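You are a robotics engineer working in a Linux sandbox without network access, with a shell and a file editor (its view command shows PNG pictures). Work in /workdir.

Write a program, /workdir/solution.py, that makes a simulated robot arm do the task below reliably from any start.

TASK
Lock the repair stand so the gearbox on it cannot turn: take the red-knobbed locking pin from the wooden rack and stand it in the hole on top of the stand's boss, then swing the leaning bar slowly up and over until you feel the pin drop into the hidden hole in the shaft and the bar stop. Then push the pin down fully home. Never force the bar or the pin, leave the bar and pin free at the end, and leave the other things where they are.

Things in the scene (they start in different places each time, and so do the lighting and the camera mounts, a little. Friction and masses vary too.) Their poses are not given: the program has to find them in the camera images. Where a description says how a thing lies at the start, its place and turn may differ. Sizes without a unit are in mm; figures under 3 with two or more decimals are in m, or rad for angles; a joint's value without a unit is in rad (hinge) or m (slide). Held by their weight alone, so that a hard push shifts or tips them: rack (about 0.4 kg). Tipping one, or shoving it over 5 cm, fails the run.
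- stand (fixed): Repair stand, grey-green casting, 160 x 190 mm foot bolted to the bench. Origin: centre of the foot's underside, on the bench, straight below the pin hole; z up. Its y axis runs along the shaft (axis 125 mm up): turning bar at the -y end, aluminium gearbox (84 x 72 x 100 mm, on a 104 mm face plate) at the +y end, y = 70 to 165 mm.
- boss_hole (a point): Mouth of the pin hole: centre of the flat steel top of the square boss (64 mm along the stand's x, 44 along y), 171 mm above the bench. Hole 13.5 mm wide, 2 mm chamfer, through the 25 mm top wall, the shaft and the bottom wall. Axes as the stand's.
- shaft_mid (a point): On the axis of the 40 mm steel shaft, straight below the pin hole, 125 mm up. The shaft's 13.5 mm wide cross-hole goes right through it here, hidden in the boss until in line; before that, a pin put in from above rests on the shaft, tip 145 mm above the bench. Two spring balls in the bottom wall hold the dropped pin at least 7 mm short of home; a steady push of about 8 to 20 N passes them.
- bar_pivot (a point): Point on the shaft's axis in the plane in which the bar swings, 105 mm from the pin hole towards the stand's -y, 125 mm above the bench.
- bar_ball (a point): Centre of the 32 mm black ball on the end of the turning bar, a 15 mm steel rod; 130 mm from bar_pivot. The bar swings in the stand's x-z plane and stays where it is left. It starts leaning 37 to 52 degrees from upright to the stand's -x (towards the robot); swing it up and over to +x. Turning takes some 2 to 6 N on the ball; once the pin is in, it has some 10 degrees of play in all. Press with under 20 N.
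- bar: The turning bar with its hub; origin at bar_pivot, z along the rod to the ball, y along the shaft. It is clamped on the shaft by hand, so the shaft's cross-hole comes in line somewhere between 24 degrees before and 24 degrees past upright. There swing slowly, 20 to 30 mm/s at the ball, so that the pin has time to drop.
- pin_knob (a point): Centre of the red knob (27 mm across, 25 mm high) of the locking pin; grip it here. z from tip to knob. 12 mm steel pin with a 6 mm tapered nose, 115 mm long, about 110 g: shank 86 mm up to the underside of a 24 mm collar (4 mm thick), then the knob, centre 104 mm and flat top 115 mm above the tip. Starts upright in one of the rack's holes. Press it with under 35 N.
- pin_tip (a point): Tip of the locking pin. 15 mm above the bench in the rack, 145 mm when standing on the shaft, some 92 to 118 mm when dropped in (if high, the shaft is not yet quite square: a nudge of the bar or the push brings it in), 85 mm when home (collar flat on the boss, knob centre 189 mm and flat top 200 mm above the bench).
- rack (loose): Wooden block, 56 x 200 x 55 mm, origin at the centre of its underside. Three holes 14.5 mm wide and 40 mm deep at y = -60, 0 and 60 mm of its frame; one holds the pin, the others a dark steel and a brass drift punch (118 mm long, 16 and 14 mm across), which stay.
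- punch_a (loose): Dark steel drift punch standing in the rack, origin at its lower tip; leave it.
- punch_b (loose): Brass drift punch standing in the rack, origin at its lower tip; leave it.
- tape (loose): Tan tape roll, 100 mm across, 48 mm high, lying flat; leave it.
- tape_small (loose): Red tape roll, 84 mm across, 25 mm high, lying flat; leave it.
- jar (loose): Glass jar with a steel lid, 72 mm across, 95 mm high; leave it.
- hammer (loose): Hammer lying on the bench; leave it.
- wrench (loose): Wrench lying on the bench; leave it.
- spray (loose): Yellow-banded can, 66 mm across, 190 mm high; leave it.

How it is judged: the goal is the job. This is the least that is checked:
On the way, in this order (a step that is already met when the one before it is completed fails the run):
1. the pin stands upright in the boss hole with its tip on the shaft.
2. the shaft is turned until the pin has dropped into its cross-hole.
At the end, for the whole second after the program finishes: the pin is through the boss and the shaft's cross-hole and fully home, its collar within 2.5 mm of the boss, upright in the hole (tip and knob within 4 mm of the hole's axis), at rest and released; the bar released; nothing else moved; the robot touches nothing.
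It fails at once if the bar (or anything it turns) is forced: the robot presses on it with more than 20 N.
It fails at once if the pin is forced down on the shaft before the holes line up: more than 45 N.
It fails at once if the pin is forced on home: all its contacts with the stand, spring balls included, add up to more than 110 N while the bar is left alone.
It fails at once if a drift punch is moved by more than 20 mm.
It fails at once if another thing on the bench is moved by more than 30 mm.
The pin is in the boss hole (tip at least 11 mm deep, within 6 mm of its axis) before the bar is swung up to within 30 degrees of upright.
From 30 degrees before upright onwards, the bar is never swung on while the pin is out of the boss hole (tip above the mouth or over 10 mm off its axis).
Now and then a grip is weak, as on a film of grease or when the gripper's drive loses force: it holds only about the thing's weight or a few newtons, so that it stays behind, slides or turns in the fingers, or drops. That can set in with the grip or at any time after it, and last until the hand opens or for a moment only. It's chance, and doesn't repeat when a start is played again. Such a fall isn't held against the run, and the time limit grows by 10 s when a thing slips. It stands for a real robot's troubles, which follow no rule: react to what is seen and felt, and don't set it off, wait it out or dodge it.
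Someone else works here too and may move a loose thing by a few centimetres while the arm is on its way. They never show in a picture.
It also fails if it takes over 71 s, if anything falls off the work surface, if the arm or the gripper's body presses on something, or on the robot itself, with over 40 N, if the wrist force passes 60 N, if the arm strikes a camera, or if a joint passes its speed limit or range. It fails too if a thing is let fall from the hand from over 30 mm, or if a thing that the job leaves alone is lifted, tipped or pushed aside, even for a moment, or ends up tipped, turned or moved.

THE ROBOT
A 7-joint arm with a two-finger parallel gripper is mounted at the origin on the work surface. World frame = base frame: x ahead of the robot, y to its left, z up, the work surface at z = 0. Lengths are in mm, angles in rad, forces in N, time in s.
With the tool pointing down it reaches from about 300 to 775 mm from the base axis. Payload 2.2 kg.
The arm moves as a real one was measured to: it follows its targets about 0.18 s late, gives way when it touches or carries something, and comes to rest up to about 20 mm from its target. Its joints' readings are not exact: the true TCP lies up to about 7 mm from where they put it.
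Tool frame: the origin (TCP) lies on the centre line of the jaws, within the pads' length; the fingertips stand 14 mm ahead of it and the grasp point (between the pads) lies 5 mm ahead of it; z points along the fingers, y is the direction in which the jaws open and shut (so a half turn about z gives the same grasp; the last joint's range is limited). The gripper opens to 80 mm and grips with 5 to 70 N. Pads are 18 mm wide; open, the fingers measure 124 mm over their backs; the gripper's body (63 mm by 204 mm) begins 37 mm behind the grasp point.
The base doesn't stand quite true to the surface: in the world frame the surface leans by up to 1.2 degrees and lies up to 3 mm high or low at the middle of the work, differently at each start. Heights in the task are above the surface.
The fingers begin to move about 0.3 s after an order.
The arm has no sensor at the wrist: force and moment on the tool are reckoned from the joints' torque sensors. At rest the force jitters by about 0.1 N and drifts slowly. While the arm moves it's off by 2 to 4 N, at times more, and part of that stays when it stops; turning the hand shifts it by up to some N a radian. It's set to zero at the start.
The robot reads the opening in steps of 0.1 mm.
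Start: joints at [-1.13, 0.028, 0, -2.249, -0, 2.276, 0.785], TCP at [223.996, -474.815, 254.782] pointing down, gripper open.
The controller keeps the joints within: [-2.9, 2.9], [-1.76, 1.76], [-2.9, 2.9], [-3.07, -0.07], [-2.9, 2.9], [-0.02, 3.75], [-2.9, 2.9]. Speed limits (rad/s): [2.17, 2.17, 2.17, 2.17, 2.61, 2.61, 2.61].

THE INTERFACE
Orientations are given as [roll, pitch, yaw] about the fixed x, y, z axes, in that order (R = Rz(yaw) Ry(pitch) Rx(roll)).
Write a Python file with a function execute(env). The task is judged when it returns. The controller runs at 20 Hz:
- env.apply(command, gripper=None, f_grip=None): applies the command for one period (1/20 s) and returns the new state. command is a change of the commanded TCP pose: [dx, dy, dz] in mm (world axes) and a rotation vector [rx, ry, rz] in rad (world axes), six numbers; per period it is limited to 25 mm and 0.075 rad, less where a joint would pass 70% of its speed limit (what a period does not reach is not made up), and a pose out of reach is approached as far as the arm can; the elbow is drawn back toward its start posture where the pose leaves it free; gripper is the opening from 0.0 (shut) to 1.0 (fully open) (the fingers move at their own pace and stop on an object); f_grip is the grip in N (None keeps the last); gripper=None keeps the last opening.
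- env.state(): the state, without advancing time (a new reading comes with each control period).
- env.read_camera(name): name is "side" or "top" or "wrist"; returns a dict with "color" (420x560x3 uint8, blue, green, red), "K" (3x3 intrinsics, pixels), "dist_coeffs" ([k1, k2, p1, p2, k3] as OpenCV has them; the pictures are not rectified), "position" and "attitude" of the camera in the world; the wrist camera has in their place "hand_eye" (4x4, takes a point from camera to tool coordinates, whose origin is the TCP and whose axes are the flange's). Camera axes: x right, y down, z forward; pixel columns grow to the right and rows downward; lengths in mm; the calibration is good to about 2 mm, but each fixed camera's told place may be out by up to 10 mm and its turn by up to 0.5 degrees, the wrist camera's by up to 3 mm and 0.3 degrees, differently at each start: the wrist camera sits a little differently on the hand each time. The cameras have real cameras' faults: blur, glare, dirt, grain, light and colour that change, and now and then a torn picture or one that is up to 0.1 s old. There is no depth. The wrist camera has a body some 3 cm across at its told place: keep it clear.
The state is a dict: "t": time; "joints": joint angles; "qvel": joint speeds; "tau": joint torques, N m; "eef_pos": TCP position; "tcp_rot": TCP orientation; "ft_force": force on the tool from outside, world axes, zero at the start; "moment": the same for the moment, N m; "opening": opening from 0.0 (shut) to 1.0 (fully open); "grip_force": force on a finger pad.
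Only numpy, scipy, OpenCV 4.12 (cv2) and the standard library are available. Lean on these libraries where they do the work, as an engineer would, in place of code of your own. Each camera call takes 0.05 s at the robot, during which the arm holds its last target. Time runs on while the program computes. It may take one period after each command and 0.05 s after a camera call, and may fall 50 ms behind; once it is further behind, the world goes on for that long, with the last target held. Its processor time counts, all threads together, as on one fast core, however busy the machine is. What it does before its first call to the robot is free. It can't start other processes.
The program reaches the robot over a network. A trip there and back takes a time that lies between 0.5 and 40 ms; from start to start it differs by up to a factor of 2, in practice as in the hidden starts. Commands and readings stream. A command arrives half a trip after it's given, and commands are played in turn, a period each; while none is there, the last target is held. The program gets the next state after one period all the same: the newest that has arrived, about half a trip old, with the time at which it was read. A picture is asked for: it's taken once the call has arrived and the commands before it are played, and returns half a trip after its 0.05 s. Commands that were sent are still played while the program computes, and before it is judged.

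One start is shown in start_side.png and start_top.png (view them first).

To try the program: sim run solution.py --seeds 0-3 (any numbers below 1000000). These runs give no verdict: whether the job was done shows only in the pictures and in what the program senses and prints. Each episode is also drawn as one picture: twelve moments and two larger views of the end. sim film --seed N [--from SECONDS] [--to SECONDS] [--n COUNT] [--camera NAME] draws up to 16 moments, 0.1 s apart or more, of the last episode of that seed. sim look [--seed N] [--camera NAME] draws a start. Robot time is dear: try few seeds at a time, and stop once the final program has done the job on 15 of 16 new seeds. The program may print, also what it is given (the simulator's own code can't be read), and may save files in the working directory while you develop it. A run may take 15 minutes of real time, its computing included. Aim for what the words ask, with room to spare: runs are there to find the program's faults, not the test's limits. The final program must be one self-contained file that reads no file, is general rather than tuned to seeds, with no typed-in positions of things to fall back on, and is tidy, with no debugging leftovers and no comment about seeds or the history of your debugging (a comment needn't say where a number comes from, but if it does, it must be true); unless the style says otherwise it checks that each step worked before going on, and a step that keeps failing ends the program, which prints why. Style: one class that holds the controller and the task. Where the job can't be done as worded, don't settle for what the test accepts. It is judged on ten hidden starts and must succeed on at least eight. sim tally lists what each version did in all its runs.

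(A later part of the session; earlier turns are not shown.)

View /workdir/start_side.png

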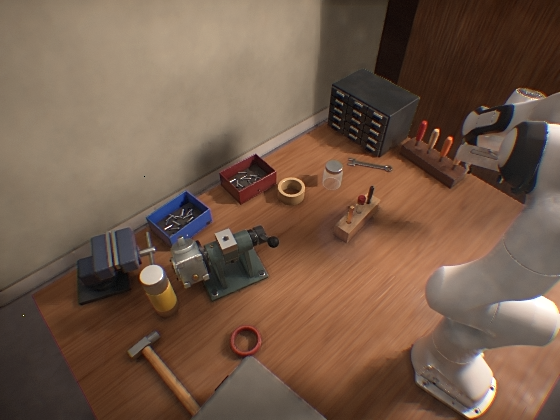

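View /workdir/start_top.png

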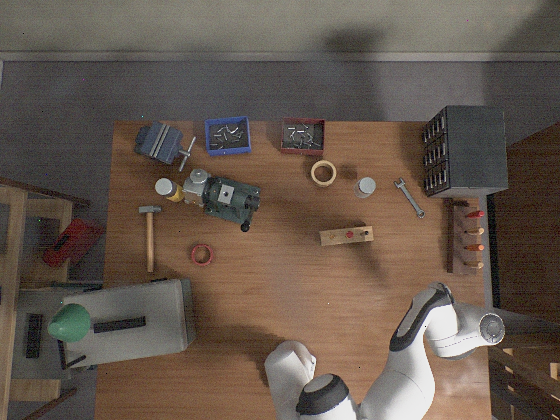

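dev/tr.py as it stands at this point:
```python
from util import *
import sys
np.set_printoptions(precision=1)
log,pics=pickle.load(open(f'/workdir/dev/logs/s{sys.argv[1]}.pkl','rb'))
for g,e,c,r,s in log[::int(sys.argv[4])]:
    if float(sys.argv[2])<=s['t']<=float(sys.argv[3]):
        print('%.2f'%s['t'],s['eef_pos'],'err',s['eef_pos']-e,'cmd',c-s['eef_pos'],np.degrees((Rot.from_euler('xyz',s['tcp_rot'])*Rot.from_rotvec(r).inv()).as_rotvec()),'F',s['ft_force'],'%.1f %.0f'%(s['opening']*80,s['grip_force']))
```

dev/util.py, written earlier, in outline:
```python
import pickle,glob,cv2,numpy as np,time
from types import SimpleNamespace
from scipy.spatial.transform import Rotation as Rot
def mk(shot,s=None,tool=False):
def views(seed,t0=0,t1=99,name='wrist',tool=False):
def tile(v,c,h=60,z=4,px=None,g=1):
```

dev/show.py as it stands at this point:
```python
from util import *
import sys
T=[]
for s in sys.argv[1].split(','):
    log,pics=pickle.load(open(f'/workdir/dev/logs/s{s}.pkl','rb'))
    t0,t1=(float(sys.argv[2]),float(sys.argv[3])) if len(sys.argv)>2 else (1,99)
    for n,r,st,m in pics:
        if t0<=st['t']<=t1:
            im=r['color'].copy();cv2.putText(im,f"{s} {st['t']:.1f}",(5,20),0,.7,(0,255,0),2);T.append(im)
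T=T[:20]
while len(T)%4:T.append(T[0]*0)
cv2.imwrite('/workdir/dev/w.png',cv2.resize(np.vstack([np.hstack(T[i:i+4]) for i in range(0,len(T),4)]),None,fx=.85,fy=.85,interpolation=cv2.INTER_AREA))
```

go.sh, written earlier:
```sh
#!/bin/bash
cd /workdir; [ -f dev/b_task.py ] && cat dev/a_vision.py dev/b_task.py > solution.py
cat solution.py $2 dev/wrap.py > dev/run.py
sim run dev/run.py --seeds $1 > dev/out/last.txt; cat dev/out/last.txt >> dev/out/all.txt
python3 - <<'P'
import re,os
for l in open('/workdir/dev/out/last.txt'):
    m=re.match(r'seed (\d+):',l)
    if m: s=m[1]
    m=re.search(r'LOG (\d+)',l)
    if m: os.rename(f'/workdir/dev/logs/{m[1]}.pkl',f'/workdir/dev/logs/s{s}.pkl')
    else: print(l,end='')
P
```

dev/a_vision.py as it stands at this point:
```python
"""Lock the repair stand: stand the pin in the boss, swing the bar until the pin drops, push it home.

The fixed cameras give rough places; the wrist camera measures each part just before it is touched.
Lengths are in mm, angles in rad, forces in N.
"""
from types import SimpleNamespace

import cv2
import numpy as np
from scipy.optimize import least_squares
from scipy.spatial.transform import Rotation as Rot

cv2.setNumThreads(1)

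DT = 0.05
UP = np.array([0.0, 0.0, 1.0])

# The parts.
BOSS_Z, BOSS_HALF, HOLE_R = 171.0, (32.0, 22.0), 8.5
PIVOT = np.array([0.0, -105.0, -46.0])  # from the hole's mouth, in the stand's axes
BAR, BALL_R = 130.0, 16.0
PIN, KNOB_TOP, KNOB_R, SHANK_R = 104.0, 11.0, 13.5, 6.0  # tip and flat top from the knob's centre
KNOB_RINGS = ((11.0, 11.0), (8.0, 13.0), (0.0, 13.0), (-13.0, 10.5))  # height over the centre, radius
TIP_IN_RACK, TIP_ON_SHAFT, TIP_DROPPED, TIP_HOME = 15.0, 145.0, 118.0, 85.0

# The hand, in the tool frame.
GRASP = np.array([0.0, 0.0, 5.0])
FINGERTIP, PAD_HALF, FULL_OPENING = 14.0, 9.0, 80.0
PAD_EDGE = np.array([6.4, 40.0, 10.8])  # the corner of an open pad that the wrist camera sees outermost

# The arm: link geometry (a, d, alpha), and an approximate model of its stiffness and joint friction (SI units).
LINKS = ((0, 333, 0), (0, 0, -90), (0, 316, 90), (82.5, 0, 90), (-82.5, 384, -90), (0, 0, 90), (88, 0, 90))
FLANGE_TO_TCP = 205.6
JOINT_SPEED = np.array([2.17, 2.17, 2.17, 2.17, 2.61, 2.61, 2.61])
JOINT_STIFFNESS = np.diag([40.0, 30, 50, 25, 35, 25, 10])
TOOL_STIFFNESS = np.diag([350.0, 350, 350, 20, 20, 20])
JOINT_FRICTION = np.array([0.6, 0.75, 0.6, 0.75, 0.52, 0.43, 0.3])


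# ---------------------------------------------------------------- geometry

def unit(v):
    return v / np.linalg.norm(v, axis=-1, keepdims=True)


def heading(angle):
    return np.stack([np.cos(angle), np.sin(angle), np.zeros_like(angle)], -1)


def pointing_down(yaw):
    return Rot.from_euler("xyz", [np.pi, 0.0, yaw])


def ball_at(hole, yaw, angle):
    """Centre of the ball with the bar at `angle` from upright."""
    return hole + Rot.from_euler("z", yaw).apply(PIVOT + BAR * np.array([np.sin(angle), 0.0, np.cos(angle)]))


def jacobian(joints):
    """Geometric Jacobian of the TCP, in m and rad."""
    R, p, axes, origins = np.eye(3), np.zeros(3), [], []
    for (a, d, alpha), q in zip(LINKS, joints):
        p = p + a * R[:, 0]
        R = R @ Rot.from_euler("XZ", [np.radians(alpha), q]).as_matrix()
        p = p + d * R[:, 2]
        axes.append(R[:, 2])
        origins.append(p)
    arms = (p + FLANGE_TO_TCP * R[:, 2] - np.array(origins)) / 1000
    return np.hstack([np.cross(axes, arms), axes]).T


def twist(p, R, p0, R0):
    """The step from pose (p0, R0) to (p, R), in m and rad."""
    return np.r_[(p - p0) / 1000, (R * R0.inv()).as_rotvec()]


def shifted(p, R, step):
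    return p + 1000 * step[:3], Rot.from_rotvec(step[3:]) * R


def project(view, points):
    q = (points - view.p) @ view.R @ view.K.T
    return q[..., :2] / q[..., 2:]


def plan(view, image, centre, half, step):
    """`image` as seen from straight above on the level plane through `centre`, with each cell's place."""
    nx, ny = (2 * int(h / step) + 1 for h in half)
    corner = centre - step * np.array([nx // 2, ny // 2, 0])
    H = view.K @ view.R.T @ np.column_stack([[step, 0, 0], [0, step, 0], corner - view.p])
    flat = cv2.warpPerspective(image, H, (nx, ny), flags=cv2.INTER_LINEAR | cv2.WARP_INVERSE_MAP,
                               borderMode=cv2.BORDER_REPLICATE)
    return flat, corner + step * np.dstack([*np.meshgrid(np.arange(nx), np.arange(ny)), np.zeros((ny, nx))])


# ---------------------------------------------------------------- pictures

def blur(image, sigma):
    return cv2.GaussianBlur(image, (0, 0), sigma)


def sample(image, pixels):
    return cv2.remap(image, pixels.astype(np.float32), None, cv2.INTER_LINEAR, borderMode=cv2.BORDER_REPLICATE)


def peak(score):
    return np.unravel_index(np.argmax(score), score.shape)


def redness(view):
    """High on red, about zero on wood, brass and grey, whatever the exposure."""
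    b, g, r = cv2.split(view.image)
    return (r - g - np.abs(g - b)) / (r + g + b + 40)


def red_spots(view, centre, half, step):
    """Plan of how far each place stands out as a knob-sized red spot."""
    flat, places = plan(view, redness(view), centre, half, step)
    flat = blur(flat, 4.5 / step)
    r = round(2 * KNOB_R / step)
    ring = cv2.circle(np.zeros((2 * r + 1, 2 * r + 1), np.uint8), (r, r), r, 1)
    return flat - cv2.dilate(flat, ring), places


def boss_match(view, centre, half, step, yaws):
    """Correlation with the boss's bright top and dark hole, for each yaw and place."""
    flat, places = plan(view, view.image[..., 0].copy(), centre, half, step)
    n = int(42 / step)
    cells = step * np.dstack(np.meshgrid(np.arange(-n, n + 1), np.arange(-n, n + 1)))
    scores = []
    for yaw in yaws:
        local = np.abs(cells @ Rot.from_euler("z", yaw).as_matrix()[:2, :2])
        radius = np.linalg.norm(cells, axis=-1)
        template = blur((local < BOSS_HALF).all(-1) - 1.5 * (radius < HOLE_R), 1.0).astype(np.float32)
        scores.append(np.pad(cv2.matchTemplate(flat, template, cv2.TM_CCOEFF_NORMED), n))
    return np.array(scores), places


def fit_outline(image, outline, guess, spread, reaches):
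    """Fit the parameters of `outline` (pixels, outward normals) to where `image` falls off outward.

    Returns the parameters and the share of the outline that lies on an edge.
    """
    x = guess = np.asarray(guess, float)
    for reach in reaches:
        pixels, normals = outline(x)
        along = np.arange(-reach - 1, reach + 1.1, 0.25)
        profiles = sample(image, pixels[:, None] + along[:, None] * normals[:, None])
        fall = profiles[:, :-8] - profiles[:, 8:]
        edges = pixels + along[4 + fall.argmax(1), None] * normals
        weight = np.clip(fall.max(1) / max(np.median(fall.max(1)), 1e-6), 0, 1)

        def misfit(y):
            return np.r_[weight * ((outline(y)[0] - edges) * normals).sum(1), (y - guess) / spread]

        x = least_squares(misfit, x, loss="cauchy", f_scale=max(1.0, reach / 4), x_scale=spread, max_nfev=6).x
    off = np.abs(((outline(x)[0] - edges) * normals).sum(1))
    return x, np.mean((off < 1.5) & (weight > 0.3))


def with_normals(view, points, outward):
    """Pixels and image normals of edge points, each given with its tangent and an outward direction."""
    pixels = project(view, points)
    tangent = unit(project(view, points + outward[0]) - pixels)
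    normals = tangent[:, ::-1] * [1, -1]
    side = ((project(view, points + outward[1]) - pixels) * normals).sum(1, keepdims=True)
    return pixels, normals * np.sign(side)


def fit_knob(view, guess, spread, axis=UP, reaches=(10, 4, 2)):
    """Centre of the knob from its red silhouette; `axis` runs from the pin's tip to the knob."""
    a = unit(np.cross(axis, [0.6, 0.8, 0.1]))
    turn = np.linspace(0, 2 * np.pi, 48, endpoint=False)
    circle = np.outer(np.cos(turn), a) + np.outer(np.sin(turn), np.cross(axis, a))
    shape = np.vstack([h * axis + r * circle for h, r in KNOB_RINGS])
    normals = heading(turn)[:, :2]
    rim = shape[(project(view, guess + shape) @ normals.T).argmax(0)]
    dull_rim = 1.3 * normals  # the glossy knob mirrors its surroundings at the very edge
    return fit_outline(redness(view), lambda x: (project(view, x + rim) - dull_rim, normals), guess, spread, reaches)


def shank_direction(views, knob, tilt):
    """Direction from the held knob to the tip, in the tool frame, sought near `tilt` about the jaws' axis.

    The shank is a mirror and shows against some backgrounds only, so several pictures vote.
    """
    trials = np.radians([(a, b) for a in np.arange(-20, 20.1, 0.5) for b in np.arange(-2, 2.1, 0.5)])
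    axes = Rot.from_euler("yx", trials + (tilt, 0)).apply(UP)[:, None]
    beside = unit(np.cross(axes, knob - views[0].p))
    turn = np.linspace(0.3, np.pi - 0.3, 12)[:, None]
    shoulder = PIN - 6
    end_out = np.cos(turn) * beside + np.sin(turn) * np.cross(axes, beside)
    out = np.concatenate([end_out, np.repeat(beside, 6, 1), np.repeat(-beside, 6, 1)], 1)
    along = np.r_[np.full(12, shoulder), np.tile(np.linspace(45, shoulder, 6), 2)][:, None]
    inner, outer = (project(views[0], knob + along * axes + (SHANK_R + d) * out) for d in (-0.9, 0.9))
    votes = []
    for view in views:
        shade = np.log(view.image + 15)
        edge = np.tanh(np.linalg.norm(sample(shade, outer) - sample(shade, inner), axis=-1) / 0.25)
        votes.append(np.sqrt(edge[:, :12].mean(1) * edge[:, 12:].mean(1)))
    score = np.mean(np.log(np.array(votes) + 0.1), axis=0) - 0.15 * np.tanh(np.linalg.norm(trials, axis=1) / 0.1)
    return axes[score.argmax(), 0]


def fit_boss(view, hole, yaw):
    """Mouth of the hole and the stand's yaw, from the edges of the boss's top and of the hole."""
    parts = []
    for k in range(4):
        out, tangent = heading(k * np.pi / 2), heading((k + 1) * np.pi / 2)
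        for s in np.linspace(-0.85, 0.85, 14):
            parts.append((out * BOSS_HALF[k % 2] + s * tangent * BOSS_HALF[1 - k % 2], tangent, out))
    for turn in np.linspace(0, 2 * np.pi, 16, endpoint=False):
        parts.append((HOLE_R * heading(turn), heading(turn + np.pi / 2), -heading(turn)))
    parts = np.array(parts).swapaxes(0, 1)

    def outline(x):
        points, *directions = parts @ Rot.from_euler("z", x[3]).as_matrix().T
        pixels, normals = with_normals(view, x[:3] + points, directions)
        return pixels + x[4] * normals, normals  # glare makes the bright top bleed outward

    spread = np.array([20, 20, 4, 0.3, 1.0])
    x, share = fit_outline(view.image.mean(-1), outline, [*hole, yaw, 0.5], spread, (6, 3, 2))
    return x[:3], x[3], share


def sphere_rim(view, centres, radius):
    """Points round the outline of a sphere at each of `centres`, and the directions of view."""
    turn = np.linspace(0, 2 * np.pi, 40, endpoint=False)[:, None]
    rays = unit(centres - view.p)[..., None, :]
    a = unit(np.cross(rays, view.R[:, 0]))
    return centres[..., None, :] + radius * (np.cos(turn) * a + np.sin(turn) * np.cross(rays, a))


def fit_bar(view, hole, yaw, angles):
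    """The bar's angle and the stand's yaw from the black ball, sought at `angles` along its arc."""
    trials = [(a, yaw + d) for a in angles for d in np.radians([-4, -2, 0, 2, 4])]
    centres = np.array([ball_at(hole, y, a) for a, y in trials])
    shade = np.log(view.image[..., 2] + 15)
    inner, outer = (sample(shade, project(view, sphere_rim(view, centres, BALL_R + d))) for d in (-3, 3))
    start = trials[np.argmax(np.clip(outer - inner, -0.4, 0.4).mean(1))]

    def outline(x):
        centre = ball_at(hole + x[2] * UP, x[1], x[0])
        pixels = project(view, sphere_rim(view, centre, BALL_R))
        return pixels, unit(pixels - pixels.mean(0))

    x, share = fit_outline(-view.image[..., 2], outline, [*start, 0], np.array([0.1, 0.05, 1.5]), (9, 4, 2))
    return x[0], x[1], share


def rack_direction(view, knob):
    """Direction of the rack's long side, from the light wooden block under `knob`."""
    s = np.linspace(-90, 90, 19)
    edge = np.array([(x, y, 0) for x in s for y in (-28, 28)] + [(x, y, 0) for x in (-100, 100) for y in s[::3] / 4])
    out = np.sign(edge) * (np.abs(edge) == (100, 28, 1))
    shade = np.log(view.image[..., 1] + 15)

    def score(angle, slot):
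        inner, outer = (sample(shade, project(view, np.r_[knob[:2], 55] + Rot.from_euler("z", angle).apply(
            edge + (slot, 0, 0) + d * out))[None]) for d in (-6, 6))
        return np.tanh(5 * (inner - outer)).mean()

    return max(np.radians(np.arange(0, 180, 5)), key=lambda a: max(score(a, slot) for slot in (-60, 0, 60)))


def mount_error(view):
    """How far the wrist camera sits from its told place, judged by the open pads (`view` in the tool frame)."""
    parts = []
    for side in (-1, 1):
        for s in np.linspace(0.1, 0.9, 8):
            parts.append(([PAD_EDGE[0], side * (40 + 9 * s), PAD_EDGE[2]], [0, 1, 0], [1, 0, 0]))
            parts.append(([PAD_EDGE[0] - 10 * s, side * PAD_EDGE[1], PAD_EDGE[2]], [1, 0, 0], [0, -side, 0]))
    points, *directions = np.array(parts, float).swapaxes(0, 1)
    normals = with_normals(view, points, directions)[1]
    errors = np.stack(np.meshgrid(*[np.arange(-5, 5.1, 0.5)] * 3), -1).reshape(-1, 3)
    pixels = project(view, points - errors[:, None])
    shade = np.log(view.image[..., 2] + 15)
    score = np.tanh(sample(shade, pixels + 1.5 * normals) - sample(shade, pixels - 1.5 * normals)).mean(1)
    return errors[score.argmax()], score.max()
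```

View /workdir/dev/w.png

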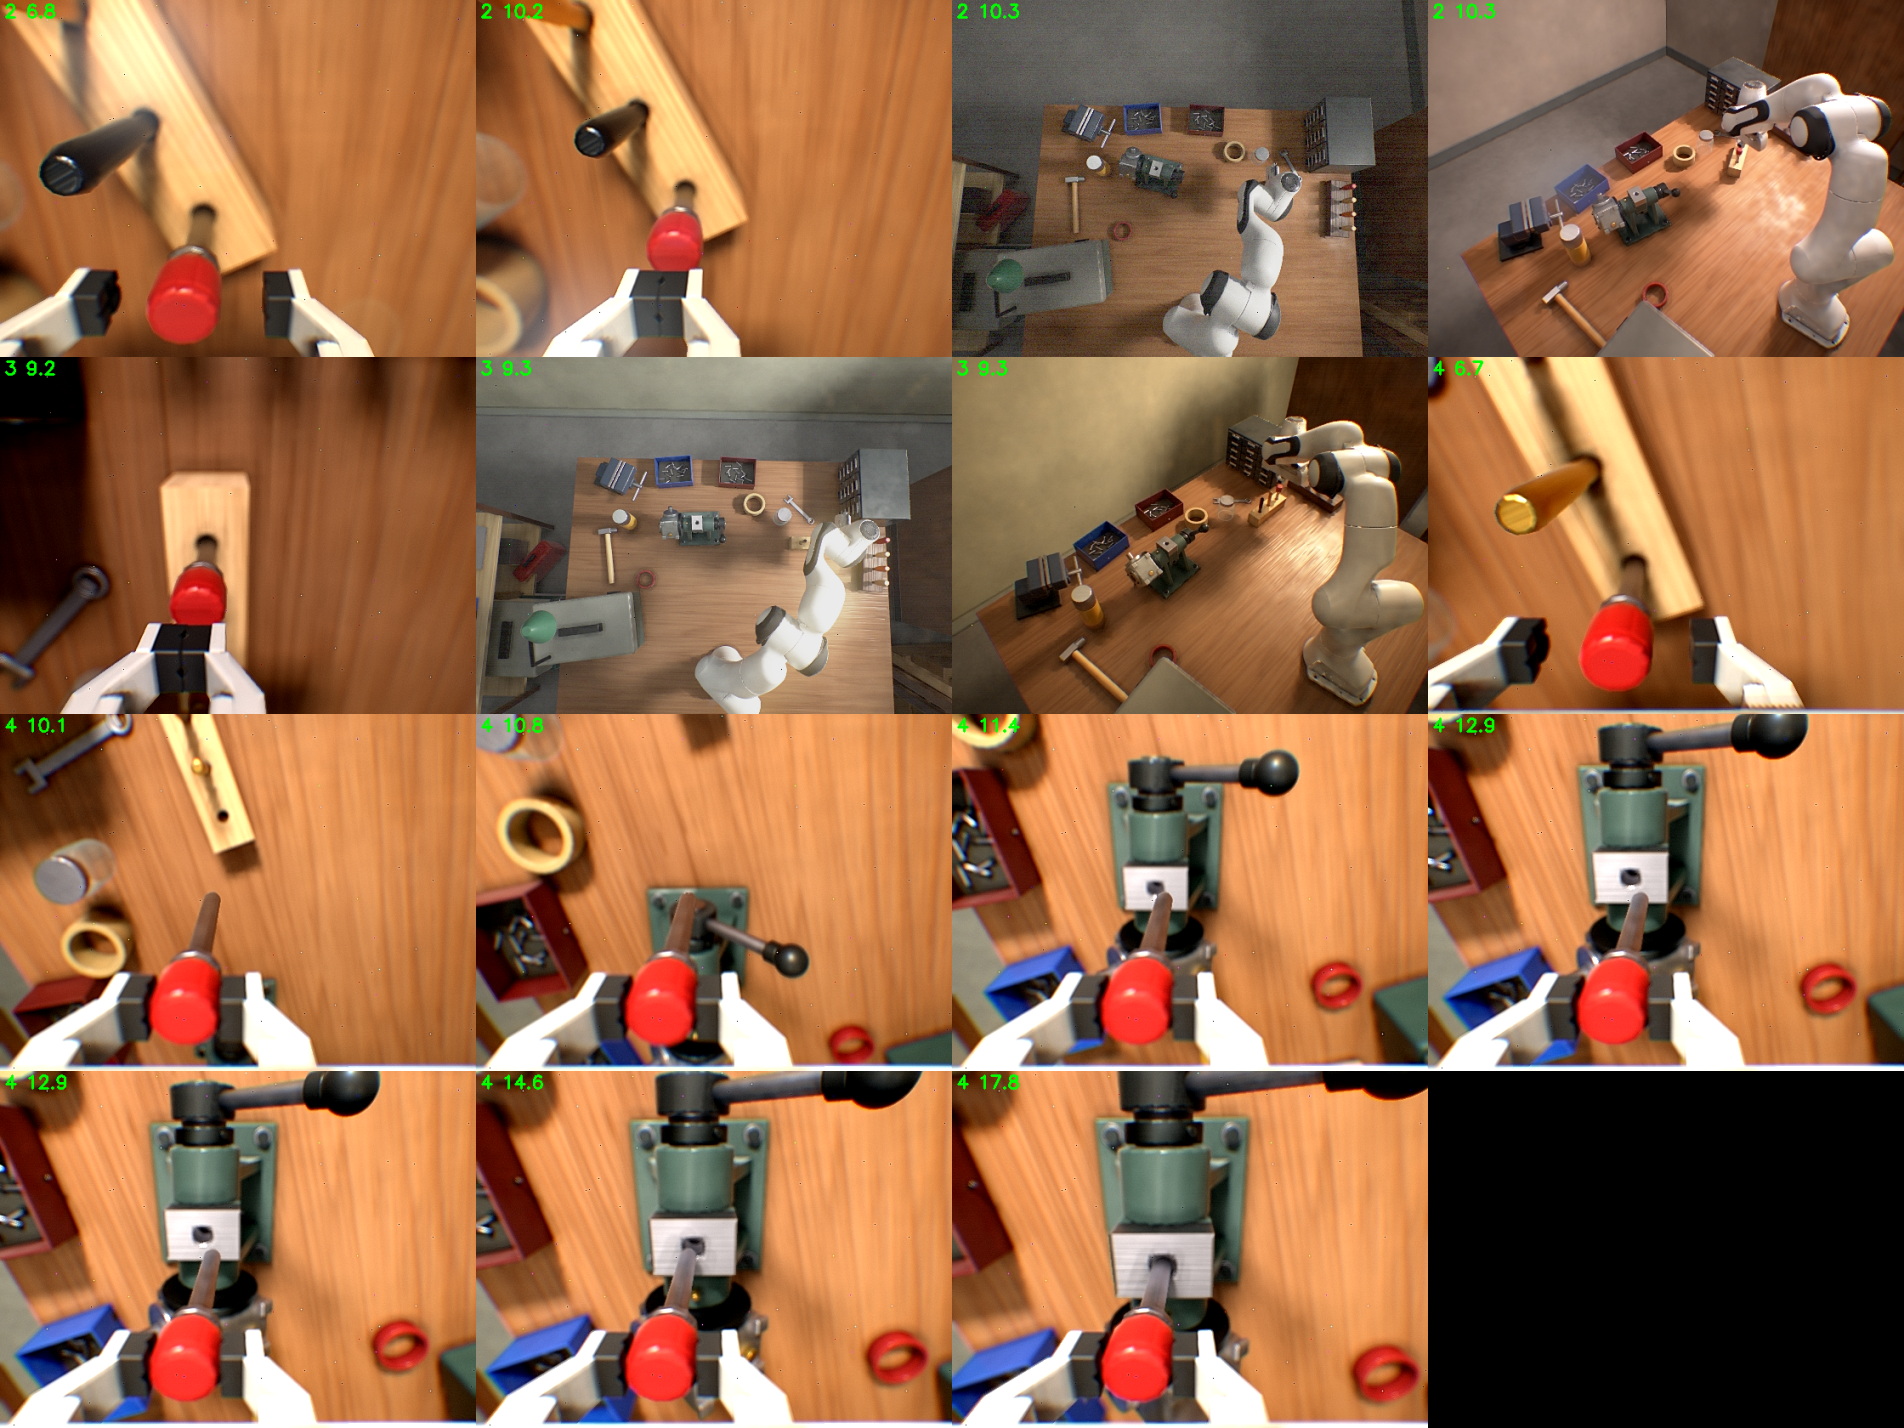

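```bash
cd /workdir/dev; python3 tr.py 1 7 19 12 | awk '{print $1,$(NF-1),$NF}' | tr '\n' ';'; cat > t6.py <<'E'
from util import *
from a_vision import *
import a_vision as A
fo=A.fit_outline;last=[]
def spy(image,outline,*a):
    r=fo(image,outline,*a);last.append((outline(r[0])[0],r[0]));return r
A.fit_outline=spy
T=[]
for s,ts,h,y in ((0,(12.9,14.6,34.2,40.1),(640,51,175),-16.5),(1,(14.1,15.6,30.7,36.7),(690,184,171),15.2),(4,(11.4,12.85,14.6,17.8),(610,45,180),-14)):
    for t in ts:
        v=views(s,t-.11,t+.11)[0]
        hh,yy,sh=fit_boss(v,np.array(h,float),np.radians(y));print(s,t,last[-1][1],sh)
        T.append(tile(v,last[-1][0].mean(0),80,3,last[-1][0]))
sheet(T)
E
python3 t6.py
```

View /workdir/dev/w.png

```text
7.18 25.9 40;7.78 25.9 40;8.38 25.9 40;8.98 25.9 40;9.64 25.9 40;10.30 25.9 40;10.96 25.9 40;11.62 25.9 40;12.28 25.9 40;12.88 25.9 40;13.48 25.9 40;14.20 25.9 40;14.80 25.9 40;15.40 25.9 40;16.06 25.9 40;16.66 25.9 40;17.26 25.9 40;17.86 25.9 40;18.52 25.9 40;0 12.9 [640.04  50.31 175.02  -0.29   1.88] 0.7083333333333334
0 14.6 [639.44  51.56 173.6   -0.29   1.49] 0.6388888888888888
0 34.2 [639.18  51.87 172.64  -0.29   0.55] 0.6527777777777778
0 40.1 [640.2   54.16 170.09  -0.29   1.61] 0.7638888888888888
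1 14.1 [690.61 182.92 168.6    0.26   0.58] 0.9861111111111112
1 15.6 [689.64 184.1  167.94   0.26   0.64] 0.8611111111111112
1 30.7 [689.49 185.7  164.9    0.26   1.39] 0.7222222222222222
1 36.7 [689.24 187.06 164.02   0.27   1.93] 0.7361111111111112
4 11.4 [613.19  55.12 164.14  -0.25   0.77] 0.8472222222222222
4 12.85 [610.44  44.07 175.13  -0.25   0.66] 0.875
4 14.6 [609.52  45.43 174.8   -0.25   0.19] 0.7916666666666666
4 17.8 [608.94  43.42 181.65  -0.25  -0.71] 0.6111111111111112
```

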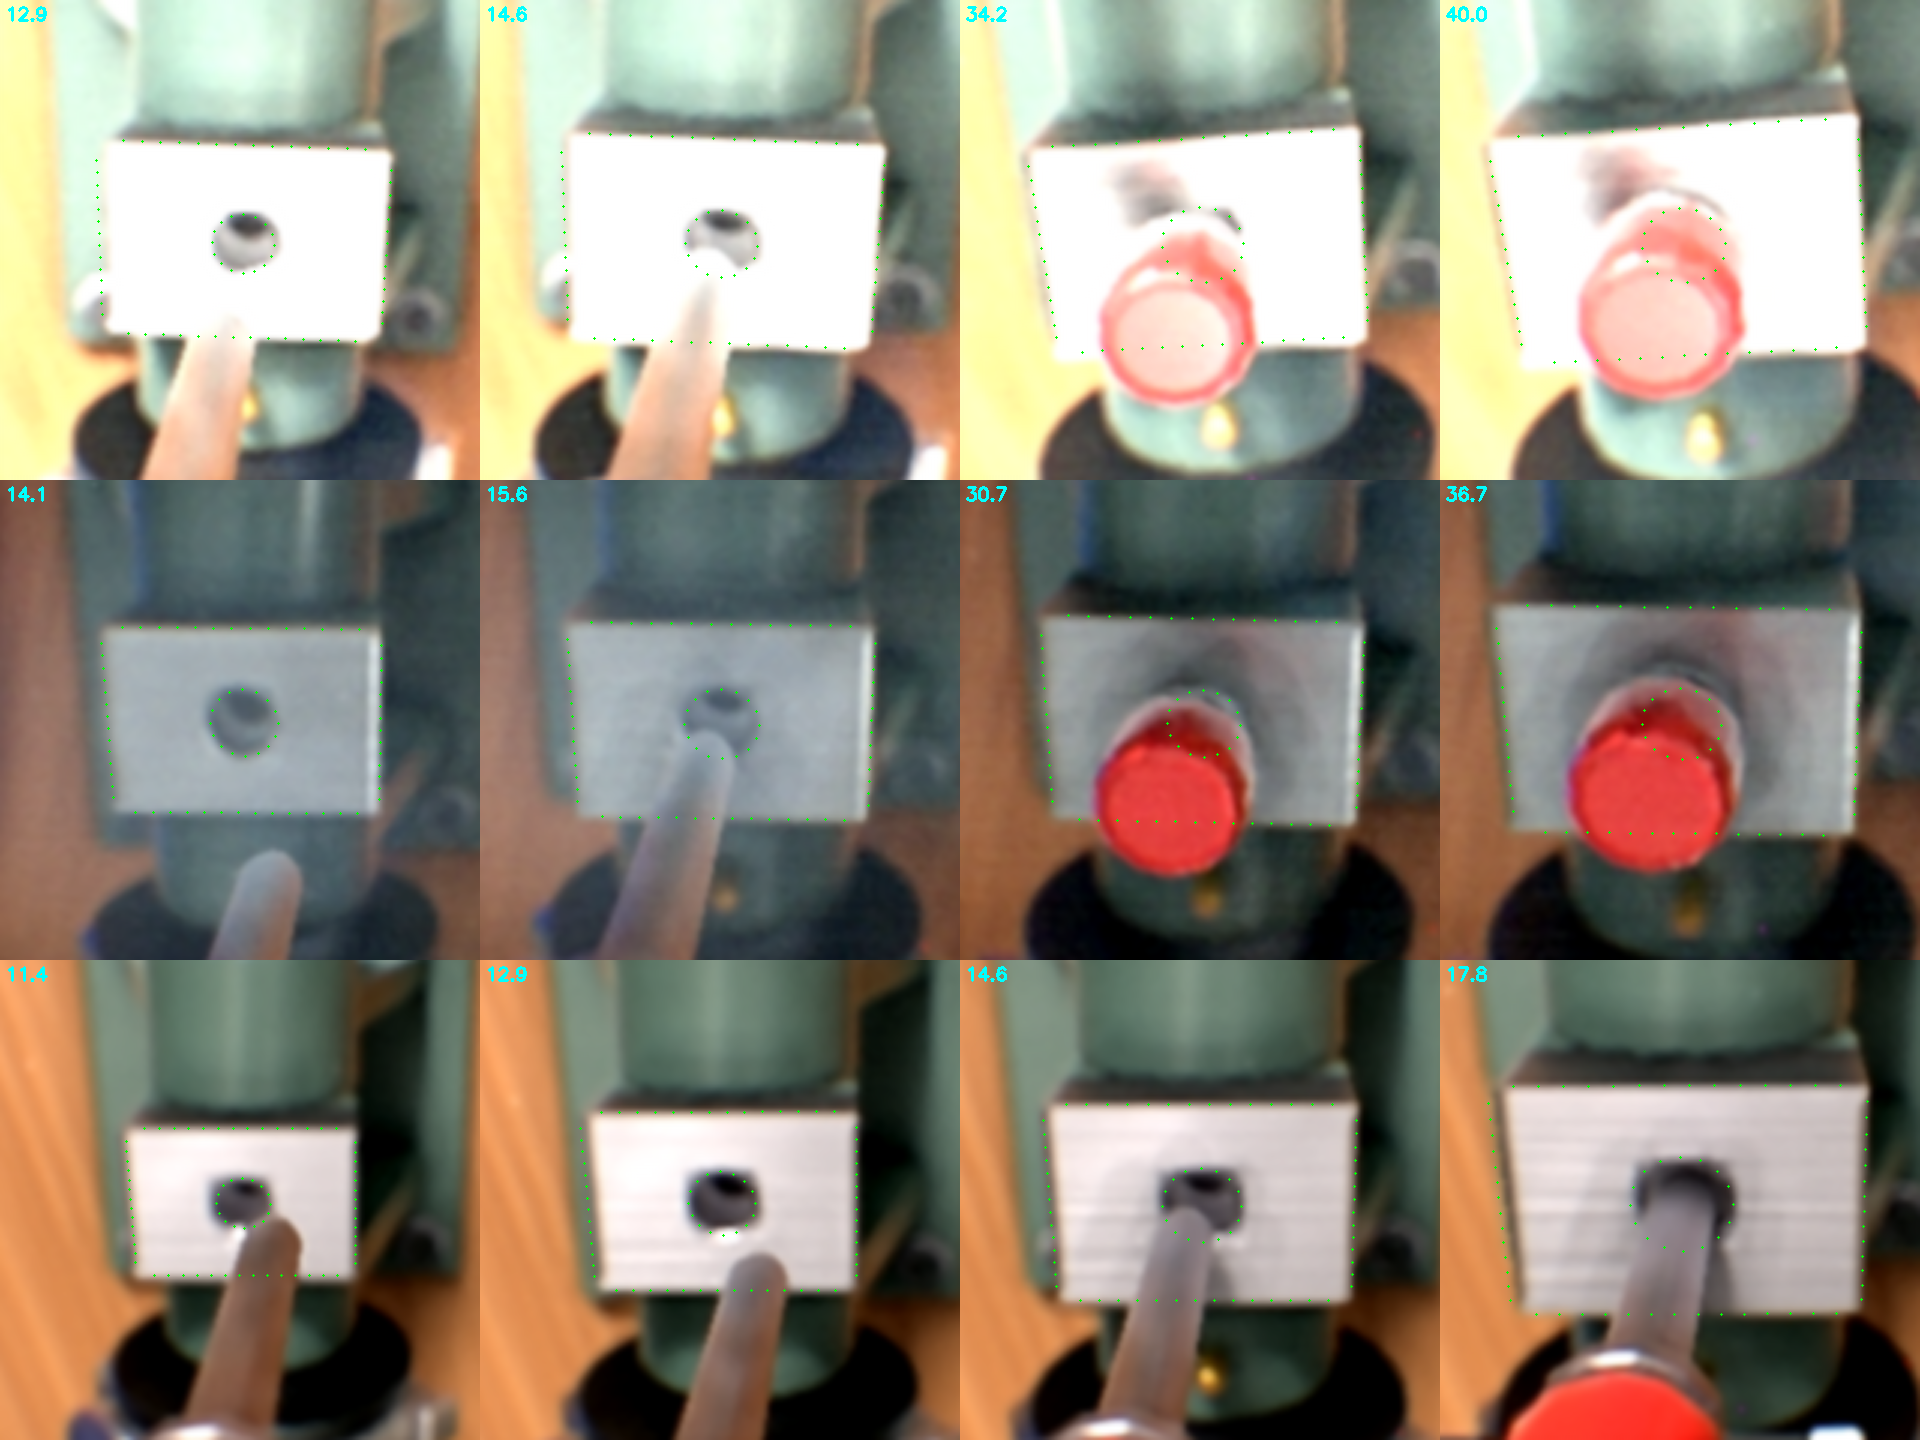

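```bash
cd /workdir/dev; python3 - <<'E'
s=open('a_vision.py').read()
a=s.index("def fit_boss");b=s.index("def sphere_rim")
s=s[:a]+'''def fit_boss(view, hole, yaw, depth_spread):
    """Mouth of the hole and the stand's yaw, from the edges of the boss's top and of the hole.

    The short sides and the hole are chamfered, and a chamfer may look bright or dark, so their
    edges are left some freedom; the distance comes mainly from the two sharp long sides.
    """
    parts, groups = [], []
    for k, (half_out, half_along) in enumerate([(BOSS_HALF[0] - 1, BOSS_HALF[1]), BOSS_HALF[::-1]] * 2):
        out, tangent = heading(k * np.pi / 2), heading((k + 1) * np.pi / 2)
        for s in np.linspace(-0.85, 0.85, 14):
            parts.append((half_out * out + s * half_along * tangent, tangent, out))
            groups.append((k == 0, k == 2, False))
    for turn in np.linspace(0, 2 * np.pi, 12, endpoint=False):
        parts.append((HOLE_R * heading(turn), heading(turn + np.pi / 2), -heading(turn)))
        groups.append((False, False, True))
    parts, groups, grey = np.array(parts).swapaxes(0, 1), np.array(groups), view.image.mean(-1)
    glare = 0.3 + 0.7 * np.mean(sample(grey, project(view, hole + 18 * parts[2, :56] @ [[1, 0, 0], [0, 0.8, 0], [0, 0, 0]])[None]) > 248)

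    def outline(x):
        points, *directions = parts @ Rot.from_euler("z", x[3]).as_matrix().T
        pixels, normals = with_normals(view, x[:3] + points + (groups @ x[4:])[:, None] * directions[1], directions)
        return pixels + glare * normals, normals

    spread = np.array([20, 20, depth_spread, 0.3, 0.5, 0.5, 0.5])
    x, share = fit_outline(grey, outline, [*hole, yaw, 0, 0, 0], spread, (6, 3, 2))
    return x[:3], x[3], share


def lying_direction(view, knob):
    """Direction from the knob to the tip of a pin that lies on the bench."""
    angles = np.radians(np.arange(0, 360, 1.5))
    along = np.linspace(24, 94, 15)[:, None]
    axis = knob + along * (heading(angles)[:, None] - 0.08 * UP)
    beside = heading(angles + np.pi / 2)[:, None]
    shade = np.log(view.image + 15)
    left, right, *shank = (sample(shade, project(view, axis + d * beside)) for d in (-9, 9, -3, 0, 3))
    contrast = [np.mean([np.linalg.norm(s - bench, axis=-1) for s in shank], axis=0) for bench in (left, right)]
    return heading(angles[np.tanh(np.minimum(*contrast) / 0.6).mean(1).argmax()])


'''+s[b:]
s=s.replace('''def shank_direction(views, knob, tilt):
    """Direction from the held knob to the tip, in the tool frame, sought near `tilt` about the jaws' axis.''','''def shank_direction(views, knob, most):
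    """Direction from the held knob to the tip, in the tool frame, turned by at most `most` degrees in the jaws.''')
s=s.replace("np.arange(-20, 20.1, 0.5)","np.arange(-most, most + 0.1, 0.5)").replace("trials + (tilt, 0)","trials")
open('a_vision.py','w').write(s)
E
sed -i 's/np.radians(y));print/np.radians(y),8);print/; s/(640,51,175)/(640,52,171)/; s/(610,45,180)/(610,47,171)/' t6.py; python3 t6.py
cat > exp1.py <<'E'

def _run(self):
    knob,rack=self.survey()
    while not self.take_pin(knob,rack): 
        self.set_gap(56);self.move(self.goal[0]+40*UP)
    n=[0];N=int(self.hole[0]*7)%25+15
    def stop():
        n[0]+=1
        if n[0]==N-6:self.opening=32
        return n[0]>N
    self.move(np.r_[self.hole[:2],365],stop=stop)
    self.say(f"released at {self.p}")
    self.opening=56
    self.move(np.array([224,-475,300.]),pointing_down(-1.13))
    top=self.look('top');self.look('side')
    spots,places=red_spots(top,np.array([500.,0,13]),(330,700),3.)
    spots*=np.abs(np.linalg.norm(places[..., :2], axis=-1) - 540) < 250
    spots*=places[...,1]>-560
    k=places[peak(spots)];self.say(f"{k} {spots.max()}")
    R=pointing_down(-1.2)
    self.move(np.r_[k[:2],300],R);self.move(k+R.apply([-30,0,-150]),R);self.settle(3)
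    v=self.look();sp,pl=red_spots(v,k,(50,50),2.);k=pl[peak(sp)];d=lying_direction(v,k)
    for i in range(2): k,sh=fit_knob(v,k,np.array([20,20,5.]),unit(0.08*UP-d));d=lying_direction(v,k)
    self.say(f"{k} {d*100} {sh}")
    az=np.arctan2(k[1],k[0]);yaw=(np.arctan2(d[1],d[0])-az+1.9)%np.pi+az-1.9
    R=pointing_down(yaw);self.opening=48
    self.move(k+60*UP,R);self.settle();v=self.look();k,sh=fit_knob(v,k,np.array([20,20,5.]),unit(0.08*UP-d));self.say(f"{k} {sh}")
    self.move(k+25*UP-3*d);self.settle();self.say(f"{self.lower(36)} {self.p}")
    self.move(self.goal[0]+3*UP);self.grip=5;self.set_gap(0);self.look()
    for i in range(4):
        self.move(self.goal[0]+35*UP+20*d,speed=60);self.wait(.3);self.look();self.say(f"{self.gap} {self.state['grip_force']}")
    self.wait(1);self.look();self.look('side')
StandLocker.run=_run
E
./go.sh 5-7 dev/exp1.py; python3 show.py 5,6,7 15 60
```

```text
0 12.9 [638.35  48.46 182.48  -0.29  -0.15  -0.25   0.38] 0.7647058823529411
0 14.6 [638.12  49.24 181.53  -0.29  -0.6   -0.2    0.08] 0.7352941176470589
0 34.2 [637.81  50.37 179.04  -0.28  -0.07  -0.35  -0.4 ] 0.7205882352941176
0 40.1 [639.12  51.68 176.41  -0.28   0.02   0.03   0.02] 0.8088235294117647
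1 14.1 [690.45 181.68 173.38   0.26  -0.01   0.54   0.13] 1.0
1 15.6 [689.89 182.6  172.36   0.26   0.02   0.61   0.08] 0.8823529411764706
1 30.7 [689.39 182.29 173.75   0.26   0.17   0.07   0.27] 0.75
1 36.7 [689.16 183.   173.13   0.27   0.28   0.07   0.18] 0.7941176470588235
4 11.4 [610.74  51.44 176.83  -0.25  -0.11  -0.04   0.01] 0.9117647058823529
4 12.85 [609.22  43.63 177.81  -0.25  -0.67  -0.08  -0.17] 0.8970588235294118
4 14.6 [608.91  44.76 177.51  -0.25  -0.63   0.15  -0.38] 0.8676470588235294
4 17.8 [608.87  45.07 177.98  -0.24  -0.82   0.07  -0.55] 0.8529411764705882
seed 5: stopped at 16.91 s: the force at the wrist passed 60 N (16.91 s, 0.09 s of it while the program computed)
  peaks (forces smoothed over 0.04 s; joint_speed as a share of its limit): {'wrist_N': 60.46, 'joint_speed': 0.47}
  printed:
      0.3 s  mount [-2.5 -1.  -2. ] hole [560.  45. 171.] yaw -8 knob [ 380. -228.  119.]
      2.0 s  knob [ 384.2 -236.1  118.5] 0.31 0.79
      3.9 s  knob [ 385.1 -234.9  118.9] 0.43 0.83
      5.8 s  held [-3.1  0.9  6.4] 0.65 [ 4.3  3.  -5.9] 0.54 [-3.4  0.6  8. ] 0.81
      6.5 s  gap 25.93788819875776 [ 0.2 -1.   4.9]
     10.2 s  released at [550.6  34.5 363.1]
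     13.2 s  [602.  45.  13.] 0.21919402480125427
seed 6: stopped at 19.67 s: the arm or the gripper's body pressed on something with over 40 N (gripper body/arm wrist3 on stand_c3) (19.67 s, 0.13 s of it while the program computed)
  peaks (forces smoothed over 0.04 s; joint_speed as a share of its limit): {'wrist_N': 31.98, 'joint_speed': 0.57}
  printed:
      0.3 s  mount [-0.5 -1.   1.5] hole [695.  -3. 171.] yaw 0 knob [ 623. -288.  119.]
      3.4 s  knob [ 625.6 -289.2  125.3] 0.22 0.83
      4.9 s  knob [ 625.9 -287.9  125.3] 0.27 0.90
      6.5 s  held [-2.7 -0.1  7.4] 0.85 [ 2.6  0.1 -0.1] 0.48 [-3.3 -0.2  8.3] 0.81
      7.2 s  gap 25.93788819875776 [ 0.4 -0.3  5.4]
     10.7 s  released at [688.1 -15.2 364. ]
     13.8 s  [782. -57.  13.] 0.07563413679599762
     19.2 s  [787.1 -45.5 -35.8] [  7.8 -99.7   0. ] 0.7083333333333334
seed 7: ran (26.67 s, 0.14 s of it while the program computed)
  peaks (forces smoothed over 0.04 s; joint_speed as a share of its limit): {'wrist_N': 11.01, 'joint_speed': 0.5}
  printed:
      0.3 s  mount [-0.5  0.5  0. ] hole [611. 255. 171.] yaw -8 knob [ 365. -369.  119.]
      2.1 s  knob [ 363.4 -378.9  115.5] 0.38 0.83
      4.0 s  knob [ 363.7 -378.5  116.3] 0.40 0.94
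      5.9 s  held [-3.  0.  6.] 0.79 [-3.1 -0.   6. ] 0.79 [-4.  -0.   8.8] 0.56
      6.6 s  gap 25.93788819875776 [ 0.7 -0.7  5. ]
      9.7 s  released at [ 401.1 -291.2  365.4]
     11.2 s  [ 458. -144.   13.] 0.20797838270664215
     14.3 s  [ 461.7 -146.    27.1] [-38.3 -92.4   0. ] 0.8958333333333334
     16.2 s  [ 464.3 -138.9   11.2] 0.6458333333333334
     19.3 s  True [ 464.3 -135.5   14.5]
     21.2 s  26.38509316770186 5.000107635132736
     22.2 s  26.38509316770186 4.999890816907282
     23.2 s  26.38509316770186 5.00009327675798
     24.3 s  26.38509316770186 4.999924595103948
seed 5 drawn, picture: /workdir/pics/film_31_5.png
seed 6 drawn, picture: /workdir/pics/film_31_6.png
seed 7 drawn, picture: /workdir/pics/film_31_7.png
3 run
```

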